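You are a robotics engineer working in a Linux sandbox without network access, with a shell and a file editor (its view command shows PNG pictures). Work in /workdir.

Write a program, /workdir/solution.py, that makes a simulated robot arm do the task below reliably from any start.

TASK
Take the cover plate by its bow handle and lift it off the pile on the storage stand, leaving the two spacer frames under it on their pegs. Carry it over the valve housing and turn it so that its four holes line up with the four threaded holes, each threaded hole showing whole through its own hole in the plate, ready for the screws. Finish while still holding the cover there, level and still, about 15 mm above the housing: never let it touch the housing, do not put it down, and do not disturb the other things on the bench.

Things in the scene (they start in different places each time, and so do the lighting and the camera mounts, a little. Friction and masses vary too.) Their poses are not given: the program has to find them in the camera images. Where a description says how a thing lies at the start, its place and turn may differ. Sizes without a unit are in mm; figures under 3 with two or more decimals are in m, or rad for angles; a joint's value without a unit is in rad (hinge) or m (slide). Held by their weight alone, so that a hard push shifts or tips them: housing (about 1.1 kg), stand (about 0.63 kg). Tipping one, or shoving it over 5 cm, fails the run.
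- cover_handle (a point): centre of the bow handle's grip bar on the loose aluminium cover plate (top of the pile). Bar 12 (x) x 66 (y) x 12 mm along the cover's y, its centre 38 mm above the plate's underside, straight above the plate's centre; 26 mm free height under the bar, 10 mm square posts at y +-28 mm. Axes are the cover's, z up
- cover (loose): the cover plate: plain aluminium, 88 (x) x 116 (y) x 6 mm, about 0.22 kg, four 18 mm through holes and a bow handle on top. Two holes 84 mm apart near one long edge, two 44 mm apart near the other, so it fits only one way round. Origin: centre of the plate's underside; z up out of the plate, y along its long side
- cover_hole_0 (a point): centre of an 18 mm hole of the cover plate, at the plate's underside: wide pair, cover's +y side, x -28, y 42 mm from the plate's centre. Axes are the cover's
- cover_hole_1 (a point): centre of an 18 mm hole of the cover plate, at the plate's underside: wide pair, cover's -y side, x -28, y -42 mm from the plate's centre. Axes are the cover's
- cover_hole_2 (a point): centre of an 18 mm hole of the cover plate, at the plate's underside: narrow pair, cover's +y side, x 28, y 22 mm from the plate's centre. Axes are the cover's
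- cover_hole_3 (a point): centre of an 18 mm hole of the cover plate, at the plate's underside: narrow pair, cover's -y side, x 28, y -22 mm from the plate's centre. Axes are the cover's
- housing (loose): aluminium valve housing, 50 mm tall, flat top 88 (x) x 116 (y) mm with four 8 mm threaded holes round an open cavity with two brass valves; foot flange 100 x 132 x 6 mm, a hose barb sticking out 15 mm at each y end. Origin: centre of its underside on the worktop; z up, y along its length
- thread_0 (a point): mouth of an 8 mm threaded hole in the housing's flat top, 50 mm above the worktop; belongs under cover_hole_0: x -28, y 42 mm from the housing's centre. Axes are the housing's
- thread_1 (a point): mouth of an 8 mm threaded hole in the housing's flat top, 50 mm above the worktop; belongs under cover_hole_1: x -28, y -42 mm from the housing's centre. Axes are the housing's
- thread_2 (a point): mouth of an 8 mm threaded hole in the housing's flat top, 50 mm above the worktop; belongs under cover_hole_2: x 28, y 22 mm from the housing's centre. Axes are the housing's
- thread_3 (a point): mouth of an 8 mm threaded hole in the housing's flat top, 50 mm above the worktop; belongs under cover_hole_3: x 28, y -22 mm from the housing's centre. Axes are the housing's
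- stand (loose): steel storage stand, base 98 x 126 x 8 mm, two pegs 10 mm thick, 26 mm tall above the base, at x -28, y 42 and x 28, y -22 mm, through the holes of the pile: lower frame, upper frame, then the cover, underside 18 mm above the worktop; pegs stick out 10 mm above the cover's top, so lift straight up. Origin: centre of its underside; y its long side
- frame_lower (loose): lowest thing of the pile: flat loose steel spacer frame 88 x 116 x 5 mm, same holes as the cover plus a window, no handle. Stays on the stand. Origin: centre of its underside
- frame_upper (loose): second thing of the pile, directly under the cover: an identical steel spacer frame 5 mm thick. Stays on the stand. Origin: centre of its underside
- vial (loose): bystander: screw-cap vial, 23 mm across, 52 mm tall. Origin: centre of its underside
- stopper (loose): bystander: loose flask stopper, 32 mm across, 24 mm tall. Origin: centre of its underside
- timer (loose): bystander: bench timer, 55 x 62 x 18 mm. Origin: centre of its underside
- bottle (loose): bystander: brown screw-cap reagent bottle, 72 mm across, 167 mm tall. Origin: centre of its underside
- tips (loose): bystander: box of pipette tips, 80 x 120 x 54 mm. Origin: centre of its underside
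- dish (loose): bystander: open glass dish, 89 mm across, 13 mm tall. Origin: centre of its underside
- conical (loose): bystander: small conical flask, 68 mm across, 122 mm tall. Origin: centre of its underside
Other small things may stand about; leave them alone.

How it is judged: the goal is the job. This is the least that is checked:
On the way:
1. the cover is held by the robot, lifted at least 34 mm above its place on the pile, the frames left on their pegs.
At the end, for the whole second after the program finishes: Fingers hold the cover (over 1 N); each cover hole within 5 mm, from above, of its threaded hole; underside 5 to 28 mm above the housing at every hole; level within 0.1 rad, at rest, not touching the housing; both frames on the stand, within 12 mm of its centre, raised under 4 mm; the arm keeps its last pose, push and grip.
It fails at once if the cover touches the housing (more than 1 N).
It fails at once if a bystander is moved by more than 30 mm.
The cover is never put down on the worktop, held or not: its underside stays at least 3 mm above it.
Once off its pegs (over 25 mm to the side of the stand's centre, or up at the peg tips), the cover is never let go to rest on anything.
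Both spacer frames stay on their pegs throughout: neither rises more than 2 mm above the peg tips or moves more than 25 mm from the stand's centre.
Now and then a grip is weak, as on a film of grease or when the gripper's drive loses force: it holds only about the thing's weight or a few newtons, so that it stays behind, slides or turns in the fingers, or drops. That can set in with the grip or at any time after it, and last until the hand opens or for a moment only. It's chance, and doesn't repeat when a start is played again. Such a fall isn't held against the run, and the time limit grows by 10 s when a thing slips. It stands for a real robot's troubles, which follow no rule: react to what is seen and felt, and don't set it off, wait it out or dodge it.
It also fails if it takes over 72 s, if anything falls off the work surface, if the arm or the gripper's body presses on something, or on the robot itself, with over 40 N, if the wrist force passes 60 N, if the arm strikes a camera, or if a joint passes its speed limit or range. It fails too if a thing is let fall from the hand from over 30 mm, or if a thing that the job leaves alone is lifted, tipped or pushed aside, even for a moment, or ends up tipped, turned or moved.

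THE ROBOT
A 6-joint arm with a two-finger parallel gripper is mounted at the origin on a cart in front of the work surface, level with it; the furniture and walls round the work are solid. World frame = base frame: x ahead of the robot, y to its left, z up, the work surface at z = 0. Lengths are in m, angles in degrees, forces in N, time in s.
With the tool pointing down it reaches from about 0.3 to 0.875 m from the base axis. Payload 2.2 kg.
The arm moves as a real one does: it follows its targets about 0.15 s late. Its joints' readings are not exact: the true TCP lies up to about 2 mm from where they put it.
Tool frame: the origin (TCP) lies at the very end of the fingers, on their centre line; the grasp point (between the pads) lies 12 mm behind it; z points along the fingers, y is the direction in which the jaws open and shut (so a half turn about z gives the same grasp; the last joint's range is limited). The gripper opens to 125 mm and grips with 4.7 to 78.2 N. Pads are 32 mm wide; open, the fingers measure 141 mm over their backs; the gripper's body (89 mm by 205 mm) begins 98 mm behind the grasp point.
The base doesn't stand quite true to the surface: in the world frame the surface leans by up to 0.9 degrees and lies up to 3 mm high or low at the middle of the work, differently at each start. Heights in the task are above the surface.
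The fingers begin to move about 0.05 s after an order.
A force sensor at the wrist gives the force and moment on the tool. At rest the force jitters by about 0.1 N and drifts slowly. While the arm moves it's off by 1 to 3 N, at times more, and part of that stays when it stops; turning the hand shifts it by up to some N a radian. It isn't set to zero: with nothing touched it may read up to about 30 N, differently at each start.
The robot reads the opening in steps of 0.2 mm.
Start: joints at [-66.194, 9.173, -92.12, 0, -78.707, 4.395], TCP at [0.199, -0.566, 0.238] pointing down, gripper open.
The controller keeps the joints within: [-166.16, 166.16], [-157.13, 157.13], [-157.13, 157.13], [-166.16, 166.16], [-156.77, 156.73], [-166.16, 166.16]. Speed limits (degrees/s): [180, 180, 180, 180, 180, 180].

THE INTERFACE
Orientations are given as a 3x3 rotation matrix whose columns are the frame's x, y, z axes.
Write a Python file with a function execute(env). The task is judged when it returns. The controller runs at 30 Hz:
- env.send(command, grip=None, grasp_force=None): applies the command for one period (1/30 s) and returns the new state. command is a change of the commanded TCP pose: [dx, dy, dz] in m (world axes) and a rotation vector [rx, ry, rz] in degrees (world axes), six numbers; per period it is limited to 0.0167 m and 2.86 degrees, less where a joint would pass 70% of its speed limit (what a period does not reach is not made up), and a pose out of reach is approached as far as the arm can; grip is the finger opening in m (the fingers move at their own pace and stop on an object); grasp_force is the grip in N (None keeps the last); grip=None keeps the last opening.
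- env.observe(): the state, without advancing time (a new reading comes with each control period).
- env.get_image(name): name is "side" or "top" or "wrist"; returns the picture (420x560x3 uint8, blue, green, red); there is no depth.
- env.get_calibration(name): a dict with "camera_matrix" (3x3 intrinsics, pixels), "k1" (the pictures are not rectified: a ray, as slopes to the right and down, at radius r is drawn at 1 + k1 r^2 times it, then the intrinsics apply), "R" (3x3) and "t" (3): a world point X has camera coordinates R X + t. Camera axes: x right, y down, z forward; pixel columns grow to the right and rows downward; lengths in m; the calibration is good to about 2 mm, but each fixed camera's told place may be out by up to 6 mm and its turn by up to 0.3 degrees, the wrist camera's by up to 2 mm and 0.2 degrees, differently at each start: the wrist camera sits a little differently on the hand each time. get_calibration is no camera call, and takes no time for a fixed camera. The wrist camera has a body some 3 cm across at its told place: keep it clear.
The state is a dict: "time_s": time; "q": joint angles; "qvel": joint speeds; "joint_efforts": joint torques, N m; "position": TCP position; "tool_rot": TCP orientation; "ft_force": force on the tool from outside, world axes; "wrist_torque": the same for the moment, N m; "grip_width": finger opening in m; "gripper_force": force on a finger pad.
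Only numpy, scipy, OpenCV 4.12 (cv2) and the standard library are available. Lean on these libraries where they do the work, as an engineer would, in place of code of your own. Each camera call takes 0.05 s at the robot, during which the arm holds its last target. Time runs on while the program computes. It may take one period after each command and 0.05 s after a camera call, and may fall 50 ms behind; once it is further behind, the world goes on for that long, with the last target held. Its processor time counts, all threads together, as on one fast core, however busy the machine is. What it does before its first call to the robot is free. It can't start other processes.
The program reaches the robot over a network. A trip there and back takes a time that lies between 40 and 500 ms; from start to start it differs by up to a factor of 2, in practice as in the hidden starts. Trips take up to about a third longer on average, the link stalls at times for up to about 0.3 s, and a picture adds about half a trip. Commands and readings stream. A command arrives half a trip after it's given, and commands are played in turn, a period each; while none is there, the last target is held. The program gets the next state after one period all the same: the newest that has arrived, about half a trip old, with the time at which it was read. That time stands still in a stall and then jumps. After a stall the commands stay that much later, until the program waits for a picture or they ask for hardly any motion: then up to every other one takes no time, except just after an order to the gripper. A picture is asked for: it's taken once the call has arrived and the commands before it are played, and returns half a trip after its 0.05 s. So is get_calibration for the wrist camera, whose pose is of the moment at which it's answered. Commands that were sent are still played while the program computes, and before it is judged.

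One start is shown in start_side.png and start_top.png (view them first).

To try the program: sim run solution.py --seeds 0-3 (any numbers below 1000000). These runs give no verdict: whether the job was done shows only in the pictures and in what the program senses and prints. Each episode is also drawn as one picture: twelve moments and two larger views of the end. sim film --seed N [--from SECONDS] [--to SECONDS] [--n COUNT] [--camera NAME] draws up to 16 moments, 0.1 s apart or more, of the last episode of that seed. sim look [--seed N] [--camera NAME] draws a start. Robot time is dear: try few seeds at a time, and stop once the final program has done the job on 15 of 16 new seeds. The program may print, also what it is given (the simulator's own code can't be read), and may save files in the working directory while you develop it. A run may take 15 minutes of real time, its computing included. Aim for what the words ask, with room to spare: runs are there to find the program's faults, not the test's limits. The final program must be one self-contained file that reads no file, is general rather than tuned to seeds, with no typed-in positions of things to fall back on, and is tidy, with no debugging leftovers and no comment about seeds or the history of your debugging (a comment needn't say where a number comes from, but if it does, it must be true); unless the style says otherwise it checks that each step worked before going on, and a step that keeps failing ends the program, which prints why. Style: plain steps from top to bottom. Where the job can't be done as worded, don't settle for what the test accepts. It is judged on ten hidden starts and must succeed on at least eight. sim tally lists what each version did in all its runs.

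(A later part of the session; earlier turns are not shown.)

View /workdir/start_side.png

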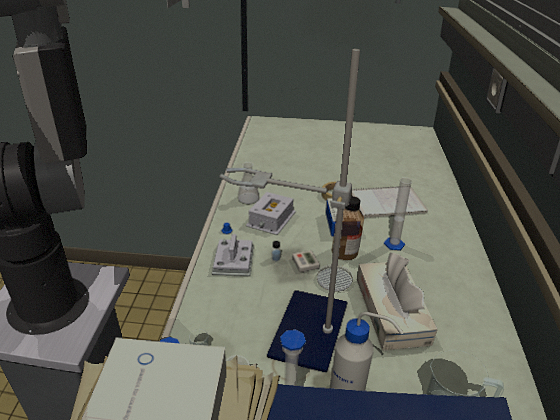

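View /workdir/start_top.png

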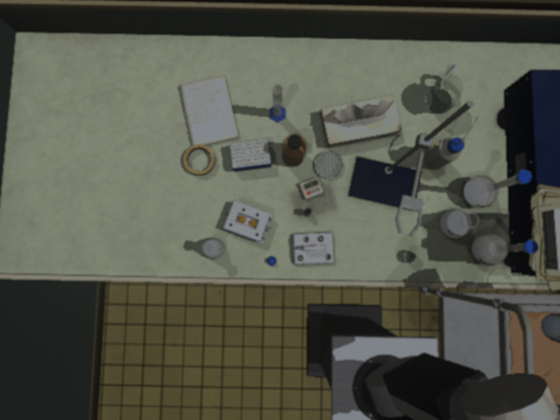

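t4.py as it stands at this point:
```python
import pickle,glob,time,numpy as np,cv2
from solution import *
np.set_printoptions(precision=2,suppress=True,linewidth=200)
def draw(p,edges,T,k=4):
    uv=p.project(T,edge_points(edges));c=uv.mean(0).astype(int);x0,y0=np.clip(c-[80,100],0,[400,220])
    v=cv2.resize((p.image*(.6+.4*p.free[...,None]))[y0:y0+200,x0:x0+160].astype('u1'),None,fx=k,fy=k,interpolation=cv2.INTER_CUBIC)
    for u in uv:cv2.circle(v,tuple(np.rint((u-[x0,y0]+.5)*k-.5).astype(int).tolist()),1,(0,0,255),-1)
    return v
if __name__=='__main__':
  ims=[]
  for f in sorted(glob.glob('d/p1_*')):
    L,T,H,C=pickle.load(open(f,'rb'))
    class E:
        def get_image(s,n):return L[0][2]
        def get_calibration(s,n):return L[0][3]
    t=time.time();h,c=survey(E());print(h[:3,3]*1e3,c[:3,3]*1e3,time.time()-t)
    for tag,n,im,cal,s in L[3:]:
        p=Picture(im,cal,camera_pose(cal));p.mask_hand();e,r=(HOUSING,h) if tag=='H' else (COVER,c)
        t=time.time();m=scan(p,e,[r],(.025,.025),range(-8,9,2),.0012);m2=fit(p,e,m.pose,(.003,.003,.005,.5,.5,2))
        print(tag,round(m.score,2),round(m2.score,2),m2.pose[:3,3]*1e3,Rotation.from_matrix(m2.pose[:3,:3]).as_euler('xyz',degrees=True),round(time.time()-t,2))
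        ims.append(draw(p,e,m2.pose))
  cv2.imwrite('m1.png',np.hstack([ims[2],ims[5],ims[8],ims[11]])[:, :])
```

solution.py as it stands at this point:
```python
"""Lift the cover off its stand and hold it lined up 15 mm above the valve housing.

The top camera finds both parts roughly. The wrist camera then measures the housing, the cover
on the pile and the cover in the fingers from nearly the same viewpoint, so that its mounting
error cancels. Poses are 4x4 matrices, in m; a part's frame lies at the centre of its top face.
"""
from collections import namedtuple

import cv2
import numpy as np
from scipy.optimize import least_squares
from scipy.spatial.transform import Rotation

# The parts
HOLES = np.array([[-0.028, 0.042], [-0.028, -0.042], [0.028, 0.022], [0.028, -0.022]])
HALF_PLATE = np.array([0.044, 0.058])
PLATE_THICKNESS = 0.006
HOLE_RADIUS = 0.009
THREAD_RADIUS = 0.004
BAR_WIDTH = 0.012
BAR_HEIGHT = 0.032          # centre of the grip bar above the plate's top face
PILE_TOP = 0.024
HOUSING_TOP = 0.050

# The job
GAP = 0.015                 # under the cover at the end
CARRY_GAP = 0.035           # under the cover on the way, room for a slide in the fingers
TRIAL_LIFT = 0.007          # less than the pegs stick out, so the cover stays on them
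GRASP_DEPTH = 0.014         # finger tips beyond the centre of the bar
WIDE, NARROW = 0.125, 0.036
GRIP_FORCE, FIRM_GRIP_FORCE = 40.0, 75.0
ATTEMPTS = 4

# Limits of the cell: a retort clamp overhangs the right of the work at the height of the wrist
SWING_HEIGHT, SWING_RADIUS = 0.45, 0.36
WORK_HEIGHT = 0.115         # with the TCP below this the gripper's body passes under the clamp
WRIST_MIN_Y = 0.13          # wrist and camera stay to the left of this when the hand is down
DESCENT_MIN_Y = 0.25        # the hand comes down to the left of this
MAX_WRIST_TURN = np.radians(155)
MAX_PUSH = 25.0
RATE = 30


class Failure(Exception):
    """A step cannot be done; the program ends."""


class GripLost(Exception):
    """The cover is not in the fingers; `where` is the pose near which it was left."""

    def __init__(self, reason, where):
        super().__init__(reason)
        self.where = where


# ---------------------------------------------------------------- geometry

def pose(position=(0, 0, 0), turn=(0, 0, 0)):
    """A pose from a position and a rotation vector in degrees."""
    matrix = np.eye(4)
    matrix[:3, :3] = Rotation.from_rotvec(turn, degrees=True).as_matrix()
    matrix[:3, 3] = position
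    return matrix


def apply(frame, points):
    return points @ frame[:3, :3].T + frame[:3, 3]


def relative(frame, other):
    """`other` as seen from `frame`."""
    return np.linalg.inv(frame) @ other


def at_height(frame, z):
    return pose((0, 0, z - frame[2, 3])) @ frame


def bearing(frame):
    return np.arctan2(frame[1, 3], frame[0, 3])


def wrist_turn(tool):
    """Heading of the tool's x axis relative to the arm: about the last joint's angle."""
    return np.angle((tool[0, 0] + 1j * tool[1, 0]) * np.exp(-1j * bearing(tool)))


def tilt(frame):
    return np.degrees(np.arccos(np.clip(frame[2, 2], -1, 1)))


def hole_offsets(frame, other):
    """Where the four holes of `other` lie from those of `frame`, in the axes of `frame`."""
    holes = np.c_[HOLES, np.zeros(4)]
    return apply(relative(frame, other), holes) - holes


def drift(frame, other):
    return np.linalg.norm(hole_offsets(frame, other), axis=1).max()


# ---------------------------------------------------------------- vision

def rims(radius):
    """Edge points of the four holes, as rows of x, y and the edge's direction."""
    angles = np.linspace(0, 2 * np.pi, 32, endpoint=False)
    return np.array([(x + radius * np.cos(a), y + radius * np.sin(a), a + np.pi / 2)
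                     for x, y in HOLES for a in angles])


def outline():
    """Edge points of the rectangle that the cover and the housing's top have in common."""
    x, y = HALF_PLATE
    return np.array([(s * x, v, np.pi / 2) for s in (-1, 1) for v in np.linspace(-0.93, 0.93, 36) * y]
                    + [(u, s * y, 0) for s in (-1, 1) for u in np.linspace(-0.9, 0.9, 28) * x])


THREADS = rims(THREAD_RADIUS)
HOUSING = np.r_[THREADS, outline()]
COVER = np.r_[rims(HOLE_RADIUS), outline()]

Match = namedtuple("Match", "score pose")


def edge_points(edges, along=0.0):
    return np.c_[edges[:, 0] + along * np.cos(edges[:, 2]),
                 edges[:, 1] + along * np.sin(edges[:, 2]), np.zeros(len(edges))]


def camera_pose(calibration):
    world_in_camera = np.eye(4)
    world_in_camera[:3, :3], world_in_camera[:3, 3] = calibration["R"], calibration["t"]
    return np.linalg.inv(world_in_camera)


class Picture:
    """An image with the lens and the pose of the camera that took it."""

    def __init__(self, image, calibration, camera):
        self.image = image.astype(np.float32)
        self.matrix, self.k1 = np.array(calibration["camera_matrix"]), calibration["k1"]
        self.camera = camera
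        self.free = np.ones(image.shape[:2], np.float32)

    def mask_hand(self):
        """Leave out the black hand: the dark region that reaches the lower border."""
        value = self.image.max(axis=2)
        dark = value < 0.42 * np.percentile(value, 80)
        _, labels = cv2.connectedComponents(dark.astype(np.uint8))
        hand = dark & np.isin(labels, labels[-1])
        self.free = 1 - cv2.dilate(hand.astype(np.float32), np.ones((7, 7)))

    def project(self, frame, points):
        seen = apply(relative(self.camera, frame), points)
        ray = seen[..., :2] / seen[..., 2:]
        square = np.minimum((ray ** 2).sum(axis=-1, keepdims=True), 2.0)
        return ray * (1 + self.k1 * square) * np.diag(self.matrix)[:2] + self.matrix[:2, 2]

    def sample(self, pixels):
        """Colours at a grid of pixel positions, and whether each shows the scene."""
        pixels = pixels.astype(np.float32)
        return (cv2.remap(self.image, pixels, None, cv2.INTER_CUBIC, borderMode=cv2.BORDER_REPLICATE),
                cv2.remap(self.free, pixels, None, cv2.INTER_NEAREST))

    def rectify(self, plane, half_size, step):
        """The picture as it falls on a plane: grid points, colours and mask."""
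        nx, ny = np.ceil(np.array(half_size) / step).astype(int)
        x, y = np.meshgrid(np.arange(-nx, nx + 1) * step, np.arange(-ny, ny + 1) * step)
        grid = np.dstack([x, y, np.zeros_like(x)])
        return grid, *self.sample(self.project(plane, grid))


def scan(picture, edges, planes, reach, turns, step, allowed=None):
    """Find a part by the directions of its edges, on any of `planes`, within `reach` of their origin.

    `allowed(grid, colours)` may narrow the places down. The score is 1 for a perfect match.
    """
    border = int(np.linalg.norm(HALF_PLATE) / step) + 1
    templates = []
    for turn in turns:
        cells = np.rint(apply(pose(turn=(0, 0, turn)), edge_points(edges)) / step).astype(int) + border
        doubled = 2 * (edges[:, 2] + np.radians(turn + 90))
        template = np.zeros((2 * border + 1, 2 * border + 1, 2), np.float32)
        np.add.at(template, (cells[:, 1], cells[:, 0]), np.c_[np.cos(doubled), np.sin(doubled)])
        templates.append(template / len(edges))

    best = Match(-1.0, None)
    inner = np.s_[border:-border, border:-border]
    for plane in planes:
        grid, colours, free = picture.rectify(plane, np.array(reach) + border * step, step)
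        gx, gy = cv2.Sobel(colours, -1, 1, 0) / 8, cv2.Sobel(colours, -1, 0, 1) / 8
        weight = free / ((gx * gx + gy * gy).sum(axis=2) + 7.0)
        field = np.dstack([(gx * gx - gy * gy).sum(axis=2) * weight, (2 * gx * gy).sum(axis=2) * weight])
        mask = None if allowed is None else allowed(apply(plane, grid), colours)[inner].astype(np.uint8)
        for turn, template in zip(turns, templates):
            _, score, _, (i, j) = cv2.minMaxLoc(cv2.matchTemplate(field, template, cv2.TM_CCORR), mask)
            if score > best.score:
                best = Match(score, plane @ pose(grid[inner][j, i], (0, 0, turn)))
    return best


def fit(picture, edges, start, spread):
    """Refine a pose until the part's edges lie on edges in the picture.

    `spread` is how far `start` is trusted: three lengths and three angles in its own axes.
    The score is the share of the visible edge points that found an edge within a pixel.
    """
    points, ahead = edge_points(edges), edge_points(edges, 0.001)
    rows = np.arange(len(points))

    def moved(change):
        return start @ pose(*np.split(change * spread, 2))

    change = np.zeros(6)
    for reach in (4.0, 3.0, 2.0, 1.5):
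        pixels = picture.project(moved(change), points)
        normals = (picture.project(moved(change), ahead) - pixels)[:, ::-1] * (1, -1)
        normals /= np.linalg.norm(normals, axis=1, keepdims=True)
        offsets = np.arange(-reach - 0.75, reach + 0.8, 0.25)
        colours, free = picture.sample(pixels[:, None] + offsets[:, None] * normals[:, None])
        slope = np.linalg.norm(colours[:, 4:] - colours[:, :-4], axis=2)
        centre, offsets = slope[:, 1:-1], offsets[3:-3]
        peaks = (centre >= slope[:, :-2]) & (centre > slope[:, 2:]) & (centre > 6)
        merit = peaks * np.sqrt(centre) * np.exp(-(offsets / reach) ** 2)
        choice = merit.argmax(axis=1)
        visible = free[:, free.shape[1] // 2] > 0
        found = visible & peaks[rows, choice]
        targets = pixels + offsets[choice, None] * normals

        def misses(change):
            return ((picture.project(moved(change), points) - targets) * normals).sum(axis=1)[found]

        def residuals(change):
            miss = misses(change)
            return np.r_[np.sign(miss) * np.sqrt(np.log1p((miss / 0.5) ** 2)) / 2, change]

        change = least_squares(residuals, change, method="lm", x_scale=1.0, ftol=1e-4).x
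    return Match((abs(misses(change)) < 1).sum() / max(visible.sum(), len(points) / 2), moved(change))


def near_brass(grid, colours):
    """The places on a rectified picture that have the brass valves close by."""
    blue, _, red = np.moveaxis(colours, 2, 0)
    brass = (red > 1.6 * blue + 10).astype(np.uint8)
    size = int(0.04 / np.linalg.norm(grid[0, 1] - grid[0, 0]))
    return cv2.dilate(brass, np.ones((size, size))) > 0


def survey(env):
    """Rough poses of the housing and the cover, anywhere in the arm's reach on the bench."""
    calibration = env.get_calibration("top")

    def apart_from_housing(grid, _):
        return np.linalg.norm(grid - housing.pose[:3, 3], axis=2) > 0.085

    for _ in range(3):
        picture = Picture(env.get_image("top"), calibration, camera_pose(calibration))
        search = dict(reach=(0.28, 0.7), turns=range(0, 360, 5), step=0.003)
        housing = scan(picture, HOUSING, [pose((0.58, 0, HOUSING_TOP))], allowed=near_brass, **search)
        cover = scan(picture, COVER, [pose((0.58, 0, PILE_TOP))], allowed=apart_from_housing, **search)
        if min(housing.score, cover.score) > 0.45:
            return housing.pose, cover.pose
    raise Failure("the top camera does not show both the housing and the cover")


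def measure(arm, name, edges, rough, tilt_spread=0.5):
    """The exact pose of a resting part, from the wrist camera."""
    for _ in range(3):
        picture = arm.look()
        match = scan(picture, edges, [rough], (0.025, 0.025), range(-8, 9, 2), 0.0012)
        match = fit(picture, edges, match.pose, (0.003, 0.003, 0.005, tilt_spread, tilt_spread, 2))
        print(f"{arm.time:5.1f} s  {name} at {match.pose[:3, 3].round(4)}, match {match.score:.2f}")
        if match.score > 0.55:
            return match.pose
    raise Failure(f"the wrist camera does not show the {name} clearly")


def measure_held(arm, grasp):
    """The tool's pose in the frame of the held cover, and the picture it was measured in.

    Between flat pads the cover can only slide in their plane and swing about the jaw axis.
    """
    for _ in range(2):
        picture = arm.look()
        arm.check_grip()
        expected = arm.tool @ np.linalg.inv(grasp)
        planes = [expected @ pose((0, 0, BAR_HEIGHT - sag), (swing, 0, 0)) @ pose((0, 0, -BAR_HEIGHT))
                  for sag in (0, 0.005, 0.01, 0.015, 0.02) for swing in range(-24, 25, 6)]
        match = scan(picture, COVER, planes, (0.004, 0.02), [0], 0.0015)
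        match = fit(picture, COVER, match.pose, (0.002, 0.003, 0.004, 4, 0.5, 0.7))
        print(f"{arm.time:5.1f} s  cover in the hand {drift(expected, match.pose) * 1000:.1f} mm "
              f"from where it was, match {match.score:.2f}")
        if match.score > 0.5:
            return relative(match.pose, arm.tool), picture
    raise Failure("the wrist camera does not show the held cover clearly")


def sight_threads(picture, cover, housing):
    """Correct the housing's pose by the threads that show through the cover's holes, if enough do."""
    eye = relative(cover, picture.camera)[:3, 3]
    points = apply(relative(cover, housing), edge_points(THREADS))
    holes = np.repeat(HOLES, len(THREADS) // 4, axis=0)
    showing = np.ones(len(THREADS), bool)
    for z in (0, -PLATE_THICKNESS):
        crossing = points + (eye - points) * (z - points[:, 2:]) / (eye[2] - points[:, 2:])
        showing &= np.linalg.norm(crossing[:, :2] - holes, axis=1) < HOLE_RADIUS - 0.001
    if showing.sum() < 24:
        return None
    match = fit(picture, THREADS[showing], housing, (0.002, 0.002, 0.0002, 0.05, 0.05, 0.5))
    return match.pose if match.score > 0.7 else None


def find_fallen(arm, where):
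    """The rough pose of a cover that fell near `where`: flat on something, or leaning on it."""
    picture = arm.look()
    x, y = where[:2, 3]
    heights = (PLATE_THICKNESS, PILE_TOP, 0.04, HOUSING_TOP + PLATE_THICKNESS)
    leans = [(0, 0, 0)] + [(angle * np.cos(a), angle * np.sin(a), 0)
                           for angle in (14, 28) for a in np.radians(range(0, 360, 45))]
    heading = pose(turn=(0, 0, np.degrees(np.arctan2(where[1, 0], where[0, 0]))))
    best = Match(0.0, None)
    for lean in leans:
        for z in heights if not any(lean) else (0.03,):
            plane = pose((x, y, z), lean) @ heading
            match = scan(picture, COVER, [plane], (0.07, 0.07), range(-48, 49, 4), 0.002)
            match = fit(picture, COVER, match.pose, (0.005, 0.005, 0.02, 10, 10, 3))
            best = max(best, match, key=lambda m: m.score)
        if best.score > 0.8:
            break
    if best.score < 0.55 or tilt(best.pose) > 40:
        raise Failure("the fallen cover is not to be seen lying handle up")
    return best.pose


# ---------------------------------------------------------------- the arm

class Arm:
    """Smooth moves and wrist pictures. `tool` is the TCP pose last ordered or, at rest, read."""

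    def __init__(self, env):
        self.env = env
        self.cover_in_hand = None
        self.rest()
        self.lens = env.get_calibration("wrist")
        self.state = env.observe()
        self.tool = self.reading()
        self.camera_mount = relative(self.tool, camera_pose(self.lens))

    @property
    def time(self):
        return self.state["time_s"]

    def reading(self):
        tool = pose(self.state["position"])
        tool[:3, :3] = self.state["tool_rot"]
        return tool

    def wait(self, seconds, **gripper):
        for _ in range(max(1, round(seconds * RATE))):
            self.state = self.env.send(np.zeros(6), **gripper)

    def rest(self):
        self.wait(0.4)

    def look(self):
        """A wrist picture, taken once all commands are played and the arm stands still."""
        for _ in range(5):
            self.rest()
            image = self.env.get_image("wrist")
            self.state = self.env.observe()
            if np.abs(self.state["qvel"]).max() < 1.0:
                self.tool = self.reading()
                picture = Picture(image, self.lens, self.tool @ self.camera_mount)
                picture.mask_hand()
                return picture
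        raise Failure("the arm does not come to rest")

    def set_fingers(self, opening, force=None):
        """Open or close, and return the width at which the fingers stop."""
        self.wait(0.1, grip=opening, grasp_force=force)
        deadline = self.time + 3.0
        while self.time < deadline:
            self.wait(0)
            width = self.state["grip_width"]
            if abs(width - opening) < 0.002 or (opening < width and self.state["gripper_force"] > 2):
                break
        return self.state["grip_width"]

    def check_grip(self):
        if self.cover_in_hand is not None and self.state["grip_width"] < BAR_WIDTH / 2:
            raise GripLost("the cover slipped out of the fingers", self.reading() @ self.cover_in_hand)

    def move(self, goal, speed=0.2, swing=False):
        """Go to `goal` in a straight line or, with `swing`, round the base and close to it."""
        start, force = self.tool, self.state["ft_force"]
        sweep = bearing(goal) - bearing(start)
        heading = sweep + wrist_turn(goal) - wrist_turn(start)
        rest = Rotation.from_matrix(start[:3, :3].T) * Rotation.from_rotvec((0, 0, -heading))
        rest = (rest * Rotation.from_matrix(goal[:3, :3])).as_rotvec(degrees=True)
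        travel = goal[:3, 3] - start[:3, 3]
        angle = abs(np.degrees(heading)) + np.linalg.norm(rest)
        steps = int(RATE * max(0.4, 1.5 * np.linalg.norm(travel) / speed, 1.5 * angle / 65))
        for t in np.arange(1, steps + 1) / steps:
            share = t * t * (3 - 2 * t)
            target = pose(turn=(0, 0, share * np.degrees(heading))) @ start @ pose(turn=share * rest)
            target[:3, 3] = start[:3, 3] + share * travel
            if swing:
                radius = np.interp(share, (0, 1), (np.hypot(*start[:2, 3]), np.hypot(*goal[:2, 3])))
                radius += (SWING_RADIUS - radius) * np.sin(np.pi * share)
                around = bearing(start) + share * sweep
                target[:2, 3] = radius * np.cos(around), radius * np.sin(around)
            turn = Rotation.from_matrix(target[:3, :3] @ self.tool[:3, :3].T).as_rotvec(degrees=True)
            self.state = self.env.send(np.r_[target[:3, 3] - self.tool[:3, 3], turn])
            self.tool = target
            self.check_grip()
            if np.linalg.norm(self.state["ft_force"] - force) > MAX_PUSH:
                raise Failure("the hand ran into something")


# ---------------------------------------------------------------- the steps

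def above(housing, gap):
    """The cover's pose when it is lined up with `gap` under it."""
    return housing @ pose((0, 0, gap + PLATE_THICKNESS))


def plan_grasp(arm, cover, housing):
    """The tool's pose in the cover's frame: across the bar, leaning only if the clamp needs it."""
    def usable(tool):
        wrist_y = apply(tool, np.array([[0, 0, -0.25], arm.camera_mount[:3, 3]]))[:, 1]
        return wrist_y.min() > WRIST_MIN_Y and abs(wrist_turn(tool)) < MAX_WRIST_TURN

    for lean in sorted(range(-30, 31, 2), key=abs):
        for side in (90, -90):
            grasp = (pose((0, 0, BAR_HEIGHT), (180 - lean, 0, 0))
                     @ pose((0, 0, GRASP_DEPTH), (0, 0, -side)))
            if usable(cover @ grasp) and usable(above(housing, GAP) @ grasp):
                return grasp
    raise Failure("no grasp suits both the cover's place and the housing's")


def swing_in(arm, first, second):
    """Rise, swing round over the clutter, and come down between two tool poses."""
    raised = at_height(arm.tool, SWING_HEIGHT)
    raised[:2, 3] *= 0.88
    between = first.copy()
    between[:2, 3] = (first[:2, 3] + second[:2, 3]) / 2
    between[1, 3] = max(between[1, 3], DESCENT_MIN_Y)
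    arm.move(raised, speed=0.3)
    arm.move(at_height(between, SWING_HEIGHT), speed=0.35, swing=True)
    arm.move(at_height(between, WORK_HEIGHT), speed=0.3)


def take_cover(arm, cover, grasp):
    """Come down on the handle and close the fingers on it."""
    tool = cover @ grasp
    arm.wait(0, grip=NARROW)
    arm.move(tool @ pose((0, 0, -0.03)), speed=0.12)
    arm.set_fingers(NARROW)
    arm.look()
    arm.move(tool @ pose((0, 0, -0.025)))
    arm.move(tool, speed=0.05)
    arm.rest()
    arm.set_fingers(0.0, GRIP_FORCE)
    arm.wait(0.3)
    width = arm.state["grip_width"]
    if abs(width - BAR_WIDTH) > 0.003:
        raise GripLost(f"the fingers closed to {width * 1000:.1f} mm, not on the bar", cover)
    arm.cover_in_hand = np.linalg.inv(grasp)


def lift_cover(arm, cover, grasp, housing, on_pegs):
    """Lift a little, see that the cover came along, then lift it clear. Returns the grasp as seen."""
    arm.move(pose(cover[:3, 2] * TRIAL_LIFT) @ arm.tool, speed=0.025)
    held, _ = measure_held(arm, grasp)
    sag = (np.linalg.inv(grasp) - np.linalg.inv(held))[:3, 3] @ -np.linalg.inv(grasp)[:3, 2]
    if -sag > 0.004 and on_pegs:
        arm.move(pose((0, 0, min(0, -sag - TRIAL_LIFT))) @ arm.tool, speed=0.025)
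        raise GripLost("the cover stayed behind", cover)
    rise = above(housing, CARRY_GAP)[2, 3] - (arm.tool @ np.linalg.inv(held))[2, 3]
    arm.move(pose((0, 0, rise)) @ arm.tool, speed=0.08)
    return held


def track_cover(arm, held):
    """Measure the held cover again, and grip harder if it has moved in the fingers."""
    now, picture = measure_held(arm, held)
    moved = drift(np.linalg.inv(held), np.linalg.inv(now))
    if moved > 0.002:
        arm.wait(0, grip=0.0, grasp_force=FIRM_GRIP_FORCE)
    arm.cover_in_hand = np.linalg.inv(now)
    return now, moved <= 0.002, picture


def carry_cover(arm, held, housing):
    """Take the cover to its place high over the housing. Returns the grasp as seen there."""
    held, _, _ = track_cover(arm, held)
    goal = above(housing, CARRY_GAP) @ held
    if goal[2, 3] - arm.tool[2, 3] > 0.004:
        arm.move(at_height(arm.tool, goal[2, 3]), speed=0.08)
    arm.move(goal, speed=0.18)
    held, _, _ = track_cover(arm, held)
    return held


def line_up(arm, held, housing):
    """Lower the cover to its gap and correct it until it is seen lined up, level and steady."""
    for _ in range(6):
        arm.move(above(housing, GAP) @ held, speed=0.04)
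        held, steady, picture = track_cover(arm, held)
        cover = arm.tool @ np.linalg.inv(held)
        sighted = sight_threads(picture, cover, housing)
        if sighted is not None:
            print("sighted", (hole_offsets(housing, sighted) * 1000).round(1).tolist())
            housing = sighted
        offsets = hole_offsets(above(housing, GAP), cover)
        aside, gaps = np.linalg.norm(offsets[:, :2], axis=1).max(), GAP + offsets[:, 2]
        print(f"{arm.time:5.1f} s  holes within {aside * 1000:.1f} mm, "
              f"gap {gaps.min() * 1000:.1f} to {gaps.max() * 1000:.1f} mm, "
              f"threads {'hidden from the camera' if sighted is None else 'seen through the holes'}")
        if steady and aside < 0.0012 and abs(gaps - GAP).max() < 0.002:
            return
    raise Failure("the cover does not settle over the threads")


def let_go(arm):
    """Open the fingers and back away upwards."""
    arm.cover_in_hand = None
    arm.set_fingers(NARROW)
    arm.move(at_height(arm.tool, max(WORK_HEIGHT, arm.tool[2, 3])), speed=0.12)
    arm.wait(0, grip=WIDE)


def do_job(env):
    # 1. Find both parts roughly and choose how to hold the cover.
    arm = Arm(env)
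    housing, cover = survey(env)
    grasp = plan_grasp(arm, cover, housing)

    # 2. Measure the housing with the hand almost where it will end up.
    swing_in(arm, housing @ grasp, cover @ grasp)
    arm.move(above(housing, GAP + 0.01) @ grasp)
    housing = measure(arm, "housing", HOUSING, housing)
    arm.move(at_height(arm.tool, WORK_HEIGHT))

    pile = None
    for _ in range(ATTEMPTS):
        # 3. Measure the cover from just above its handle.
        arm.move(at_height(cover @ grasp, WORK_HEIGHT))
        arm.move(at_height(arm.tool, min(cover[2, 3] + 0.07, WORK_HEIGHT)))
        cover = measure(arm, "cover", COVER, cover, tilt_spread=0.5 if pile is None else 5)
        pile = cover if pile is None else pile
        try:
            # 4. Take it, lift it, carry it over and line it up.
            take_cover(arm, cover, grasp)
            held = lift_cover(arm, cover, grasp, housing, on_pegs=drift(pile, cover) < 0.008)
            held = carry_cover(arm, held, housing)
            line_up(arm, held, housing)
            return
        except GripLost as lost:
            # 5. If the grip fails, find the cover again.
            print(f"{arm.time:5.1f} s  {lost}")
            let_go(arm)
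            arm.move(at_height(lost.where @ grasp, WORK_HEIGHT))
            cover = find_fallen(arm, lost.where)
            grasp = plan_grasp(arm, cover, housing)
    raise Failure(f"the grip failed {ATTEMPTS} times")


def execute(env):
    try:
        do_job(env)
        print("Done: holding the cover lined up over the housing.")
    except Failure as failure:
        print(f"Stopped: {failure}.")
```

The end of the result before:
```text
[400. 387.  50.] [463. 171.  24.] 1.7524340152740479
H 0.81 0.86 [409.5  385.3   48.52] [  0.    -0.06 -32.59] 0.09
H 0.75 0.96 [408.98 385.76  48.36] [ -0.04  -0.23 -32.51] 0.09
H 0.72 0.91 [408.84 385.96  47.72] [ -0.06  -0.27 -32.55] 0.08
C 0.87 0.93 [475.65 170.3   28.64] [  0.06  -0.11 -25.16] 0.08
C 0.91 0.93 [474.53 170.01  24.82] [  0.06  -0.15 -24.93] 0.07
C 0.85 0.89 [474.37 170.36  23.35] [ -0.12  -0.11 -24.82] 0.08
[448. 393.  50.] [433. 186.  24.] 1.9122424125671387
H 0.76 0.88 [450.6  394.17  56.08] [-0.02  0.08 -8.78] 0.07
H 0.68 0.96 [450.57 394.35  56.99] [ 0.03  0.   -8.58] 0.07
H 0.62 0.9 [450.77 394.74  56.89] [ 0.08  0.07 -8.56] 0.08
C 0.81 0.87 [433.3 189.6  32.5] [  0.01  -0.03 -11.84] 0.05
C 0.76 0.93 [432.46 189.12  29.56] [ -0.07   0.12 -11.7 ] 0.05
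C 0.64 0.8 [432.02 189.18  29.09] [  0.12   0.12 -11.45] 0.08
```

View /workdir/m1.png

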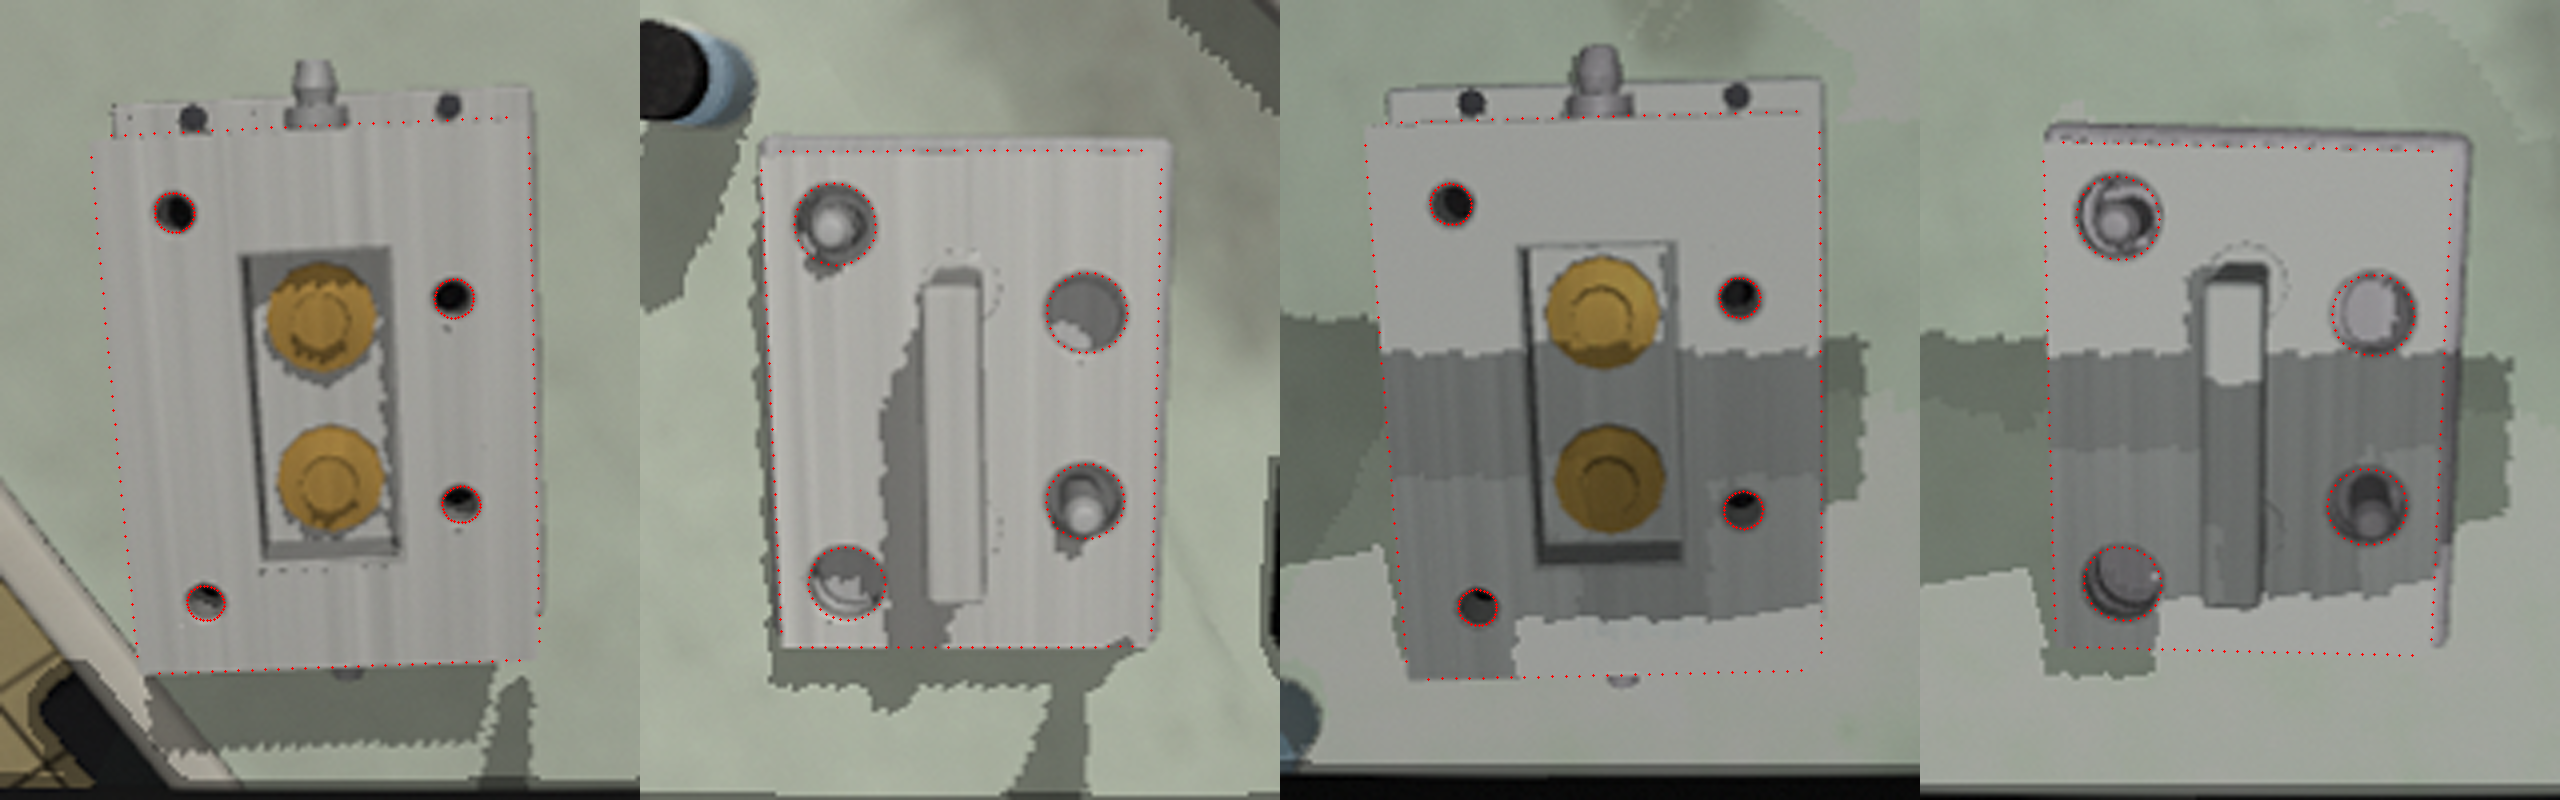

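```bash
cd /workdir; python3 - <<'E'
s=open('solution.py').read()
a=s.index("    sag = (np.linalg.inv(grasp)");b=s.index("        raise GripLost(\"the cover stayed behind\"")
s=s[:a]+'''    risen = (arm.tool @ np.linalg.inv(held))[2, 3] - cover[2, 3]
    if risen < TRIAL_LIFT / 2 and on_pegs:
        arm.move(pose((0, 0, -max(risen, 0))) @ arm.tool, speed=0.025)
'''+s[b:]
open('solution.py','w').write(s)
E
cat > wrap.txt <<'E'

import pickle
class Spy:
    def __init__(s,env):s.env=env;s.L=[];s.T=[];s.hook=None
    def send(s,c,grip=None,grasp_force=None):
        if s.hook: grip,grasp_force=s.hook(s,grip,grasp_force)
        r=s.env.send(c,grip=grip,grasp_force=grasp_force);s.T.append((c,grip,grasp_force,r));return r
    def observe(s):return s.env.observe()
    def get_calibration(s,n):
        c=s.env.get_calibration(n);s.L.append(('cal',n,c,s.env.observe()));return c
    def get_image(s,n):
        i=s.env.get_image(n);s.L.append(('img',n,i,s.env.observe()));return i
_execute=execute
HOOK=None
def execute(env):
    s=Spy(env);s.hook=HOOK
    try:_execute(s)
    finally:
        s.get_calibration('side');s.get_image('side')
        f='d/r_%s.pkl'%abs(hash(tuple(s.L[1][2]['t'])))
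        pickle.dump((s.L,s.T),open(f,'wb'));print(f)
E
cat solution.py wrap.txt > dev.py; sim run dev.py --seeds 6
```

```text
seed 6: ran (28.37 s, 1.67 s of it while the program computed)
  peaks (forces smoothed over 0.04 s; joint_speed as a share of its limit): {'wrist_N': 2.11, 'joint_speed': 0.24}
  printed:
     10.1 s  housing at [0.4506 0.3945 0.0561], match 0.90
     13.4 s  cover at [0.4324 0.1891 0.0295], match 0.83
     19.0 s  cover in the hand 2.3 mm from where it was, match 0.94
     21.4 s  cover in the hand 1.8 mm from where it was, match 0.87
     24.2 s  cover in the hand 0.7 mm from where it was, match 0.88
     26.1 s  cover in the hand 1.0 mm from where it was, match 0.90
    sighted [[-0.3, 0.1, -0.0], [-0.2, 0.1, -0.0], [-0.3, 0.1, -0.0], [-0.2, 0.1, -0.0]]
     26.1 s  holes within 0.7 mm, gap 14.9 to 16.1 mm, threads seen through the holes
    Done: holding the cover lined up over the housing.
    d/r_8182579790032925887.pkl
seed 6 drawn, picture: /workdir/pics/film_4_6.png
1 run
```

```bash
cd /workdir; cat > t5.py <<'E'
import pickle,sys,numpy as np,cv2
from solution import *
from t4 import draw
np.set_printoptions(precision=2,suppress=True,linewidth=200)
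def load(f):
    L,T=pickle.load(open(f,'rb'));lens=L[0][2]
    def tool(s):
        t=pose(s['position']);t[:3,:3]=s['tool_rot'];return t
    M=relative(tool(L[0][3]),camera_pose(lens));P=[]
    for k,n,im,s in L:
        if k=='img' and n=='wrist':
            p=Picture(im,lens,tool(s)@M);p.mask_hand();p.tool=tool(s);p.s=s;P.append(p)
    return L,T,P
if __name__=='__main__':
    L,T,P=load(sys.argv[1]);v=[]
    for p in P:
        a=cv2.resize((p.image*(.7+.3*p.free[...,None]))[90:330,160:360].astype('u1'),None,fx=2.4,fy=2.4,interpolation=cv2.INTER_CUBIC)
        cv2.putText(a,'%.1f'%p.s['time_s'],(5,20),0,.7,(0,0,255),2);v.append(a);print(round(p.s['time_s'],1),p.tool[:3,3]*1e3,p.s['grip_width'],round(p.s['gripper_force'],1),p.s['ft_force'])
    while len(v)%4:v.append(v[0]*0)
    cv2.imwrite('m1.png',np.vstack([np.hstack(v[i:i+4]) for i in range(0,len(v),4)]))
E
python3 t5.py d/r_8182579790032925887.pkl; python3 -c "
import pickle,numpy as np
np.set_printoptions(precision=2,suppress=True,linewidth=200)
L,T=pickle.load(open('d/r_8182579790032925887.pkl','rb'))
for c,g,f,s in T[::2]:
    if 15.8<s['time_s']<20.5:print(round(s['time_s'],2),g,s['position']*1e3,round(s['grip_width']*1e3,1),round(s['gripper_force'],1),s['ft_force'])"
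```

View /workdir/m1.png

View /workdir/pics/film_4_6.png

```text
10.1 [449.58 387.8  104.83] 0.12509499999999998 0.0 [-9.05  3.64  1.15]
13.4 [432.88 186.21  94.03] 0.12509499999999998 0.0 [-8.66  3.26  0.88]
15.3 [432.35 188.94  77.35] 0.036051 0.0 [-8.89  3.52  1.36]
19.0 [432.06 189.03  54.15] 0.011819999999999999 40.0 [-8.9   3.59 -0.55]
21.4 [432.13 188.82 114.94] 0.011819999999999999 40.0 [-8.52  3.82 -0.58]
24.2 [449.8  394.25 115.89] 0.011819999999999999 40.0 [-8.68  3.17 -0.56]
26.1 [449.27 394.67  95.38] 0.011819999999999999 40.0 [-8.64  3.59 -0.71]
15.82 None [432.4  189.02  77.3 ] 36.1 0.0 [-8.82  3.35  1.35]
15.89 None [432.54 189.12  76.91] 36.1 0.0 [-8.72  3.52  1.2 ]
15.93 None [432.47 189.11  76.44] 36.1 0.0 [-9.11  3.4   1.25]
16.0 None [432.34 189.02  75.37] 36.1 0.0 [-8.82  3.37  1.41]
16.08 None [432.2  188.95  73.92] 36.1 0.0 [-8.89  3.68  1.55]
16.16 None [432.07 188.87  72.88] 36.1 0.0 [-9.26  3.6   1.09]
16.23 None [432.15 188.92  72.36] 36.1 0.0 [-9.22  3.28  1.37]
16.28 None [432.45 189.07  71.82] 36.1 0.0 [-8.78  3.19  1.27]
16.35 None [432.7  189.2   70.55] 36.1 0.0 [-8.97  3.67  1.53]
16.4 None [432.67 189.17  69.  ] 36.1 0.0 [-8.43  3.32  1.78]
16.41 None [432.64 189.18  68.69] 36.1 0.0 [-8.46  3.72  1.25]
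16.48 None [432.47 189.06  65.9 ] 36.1 0.0 [-8.43  3.6   1.38]
16.61 None [432.23 188.94  59.37] 36.1 0.0 [-8.87  2.74  0.58]
16.69 None [432.15 188.86  55.31] 36.1 0.0 [-8.17  3.3   0.74]
16.76 None [432.08 188.83  52.41] 36.1 0.0 [-8.71  3.2   0.62]
16.82 None [431.95 188.77  50.33] 36.1 0.0 [-8.51  3.67  0.52]
16.88 None [431.81 188.78  49.03] 36.1 0.0 [-9.16  3.55  1.09]
16.95 0.0 [432.26 189.07  48.42] 36.1 0.0 [-8.72  3.58  1.61]
17.02 None [432.39 189.18  47.95] 36.1 0.0 [-9.13  3.3   1.07]
17.05 None [432.34 189.14  47.79] 36.1 0.0 [-8.98  3.4   1.1 ]
17.05 None [432.34 189.14  47.79] 36.1 0.0 [-8.98  3.4   1.1 ]
17.22 None [432.43 189.19  47.61] 36.1 0.0 [-8.85  3.53  1.18]
17.29 None [432.41 189.18  47.57] 34.9 0.0 [-9.11  3.8   1.05]
17.36 None [432.36 189.14  47.5 ] 22.9 0.0 [-8.98  3.66  1.26]
17.41 None [432.21 189.11  47.55] 11.8 39.4 [-8.15  3.69  1.03]
17.44 None [432.41 189.18  47.59] 11.8 40.0 [-8.57  3.98  1.3 ]
17.51 None [432.43 189.17  47.58] 11.8 40.0 [-8.51  3.77  1.79]
17.62 None [432.4  189.17  47.55] 11.8 40.0 [-8.81  3.62  1.78]
17.69 None [432.43 189.18  47.57] 11.8 40.0 [-8.92  3.75  1.89]
17.76 None [432.42 189.17  47.54] 11.8 40.0 [-8.62  3.69  2.27]
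17.81 None [432.4  189.15  47.52] 11.8 40.0 [-8.76  3.54  2.36]
17.88 None [432.43 189.16  47.52] 11.8 40.0 [-8.62  3.67  2.49]
17.96 None [432.43 189.16  47.53] 11.8 40.0 [-8.78  3.62  2.57]
18.02 None [432.45 189.18  47.54] 11.8 40.0 [-8.59  3.6   2.46]
18.08 None [432.46 189.15  47.52] 11.8 40.0 [-8.56  3.65  2.96]
18.15 None [432.42 189.15  47.5 ] 11.8 40.0 [-8.28  3.73  3.05]
18.19 None [432.45 189.15  47.51] 11.8 40.0 [-8.55  3.79  3.02]
18.26 None [432.42 189.18  47.52] 11.8 40.0 [-8.44  3.78  2.43]
18.33 None [431.34 188.66  47.87] 11.8 40.0 [-9.31  3.13 -1.22]
18.4 None [430.42 188.09  49.02] 11.8 40.0 [-8.85  3.06 -0.48]
18.49 None [430.63 188.26  51.25] 11.8 40.0 [-9.01  3.74 -0.36]
19.29 None [432.2  189.15  54.35] 11.8 40.0 [-8.94  3.73 -0.61]
19.35 None [432.22 189.14  54.35] 11.8 40.0 [-8.82  3.5  -0.61]
19.42 None [432.22 189.14  54.36] 11.8 40.0 [-8.71  3.53 -0.41]
19.48 None [432.23 189.12  54.36] 11.8 40.0 [-8.89  3.66 -0.6 ]
19.54 None [432.23 189.16  54.37] 11.8 40.0 [-8.77  3.63 -0.56]
19.6 None [432.24 189.14  54.36] 11.8 40.0 [-8.74  3.62 -0.46]
19.67 None [432.21 189.13  54.4 ] 11.8 40.0 [-8.85  3.53 -0.5 ]
19.75 None [432.21 189.14  54.47] 11.8 40.0 [-8.75  3.77 -0.54]
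19.81 None [432.12 189.1   54.64] 11.8 40.0 [-8.61  3.54 -0.9 ]
19.88 None [431.86 188.95  55.4 ] 11.8 40.0 [-8.35  3.63 -1.29]
19.94 None [431.78 188.89  57.19] 11.8 40.0 [-8.9   3.73 -1.37]
20.01 None [431.93 188.99  60.  ] 11.8 40.0 [-8.67  3.65 -0.33]
20.07 None [432.06 189.07  63.14] 11.8 40.0 [-8.65  4.37 -0.67]
20.13 None [432.22 189.17  67.35] 11.8 40.0 [-8.16  3.51 -0.21]
20.15 None [432.22 189.18  68.46] 11.8 40.0 [-8.62  4.15 -0.09]
20.15 None [432.22 189.18  68.46] 11.8 40.0 [-8.62  4.15 -0.09]
20.34 None [432.33 189.28  82.84] 11.8 40.0 [-9.34  3.95 -0.99]
20.41 None [432.35 189.33  88.12] 11.8 40.0 [-8.4   3.77 -0.68]
20.47 None [432.39 189.33  92.66] 11.8 40.0 [-8.34  4.09 -0.08]
```

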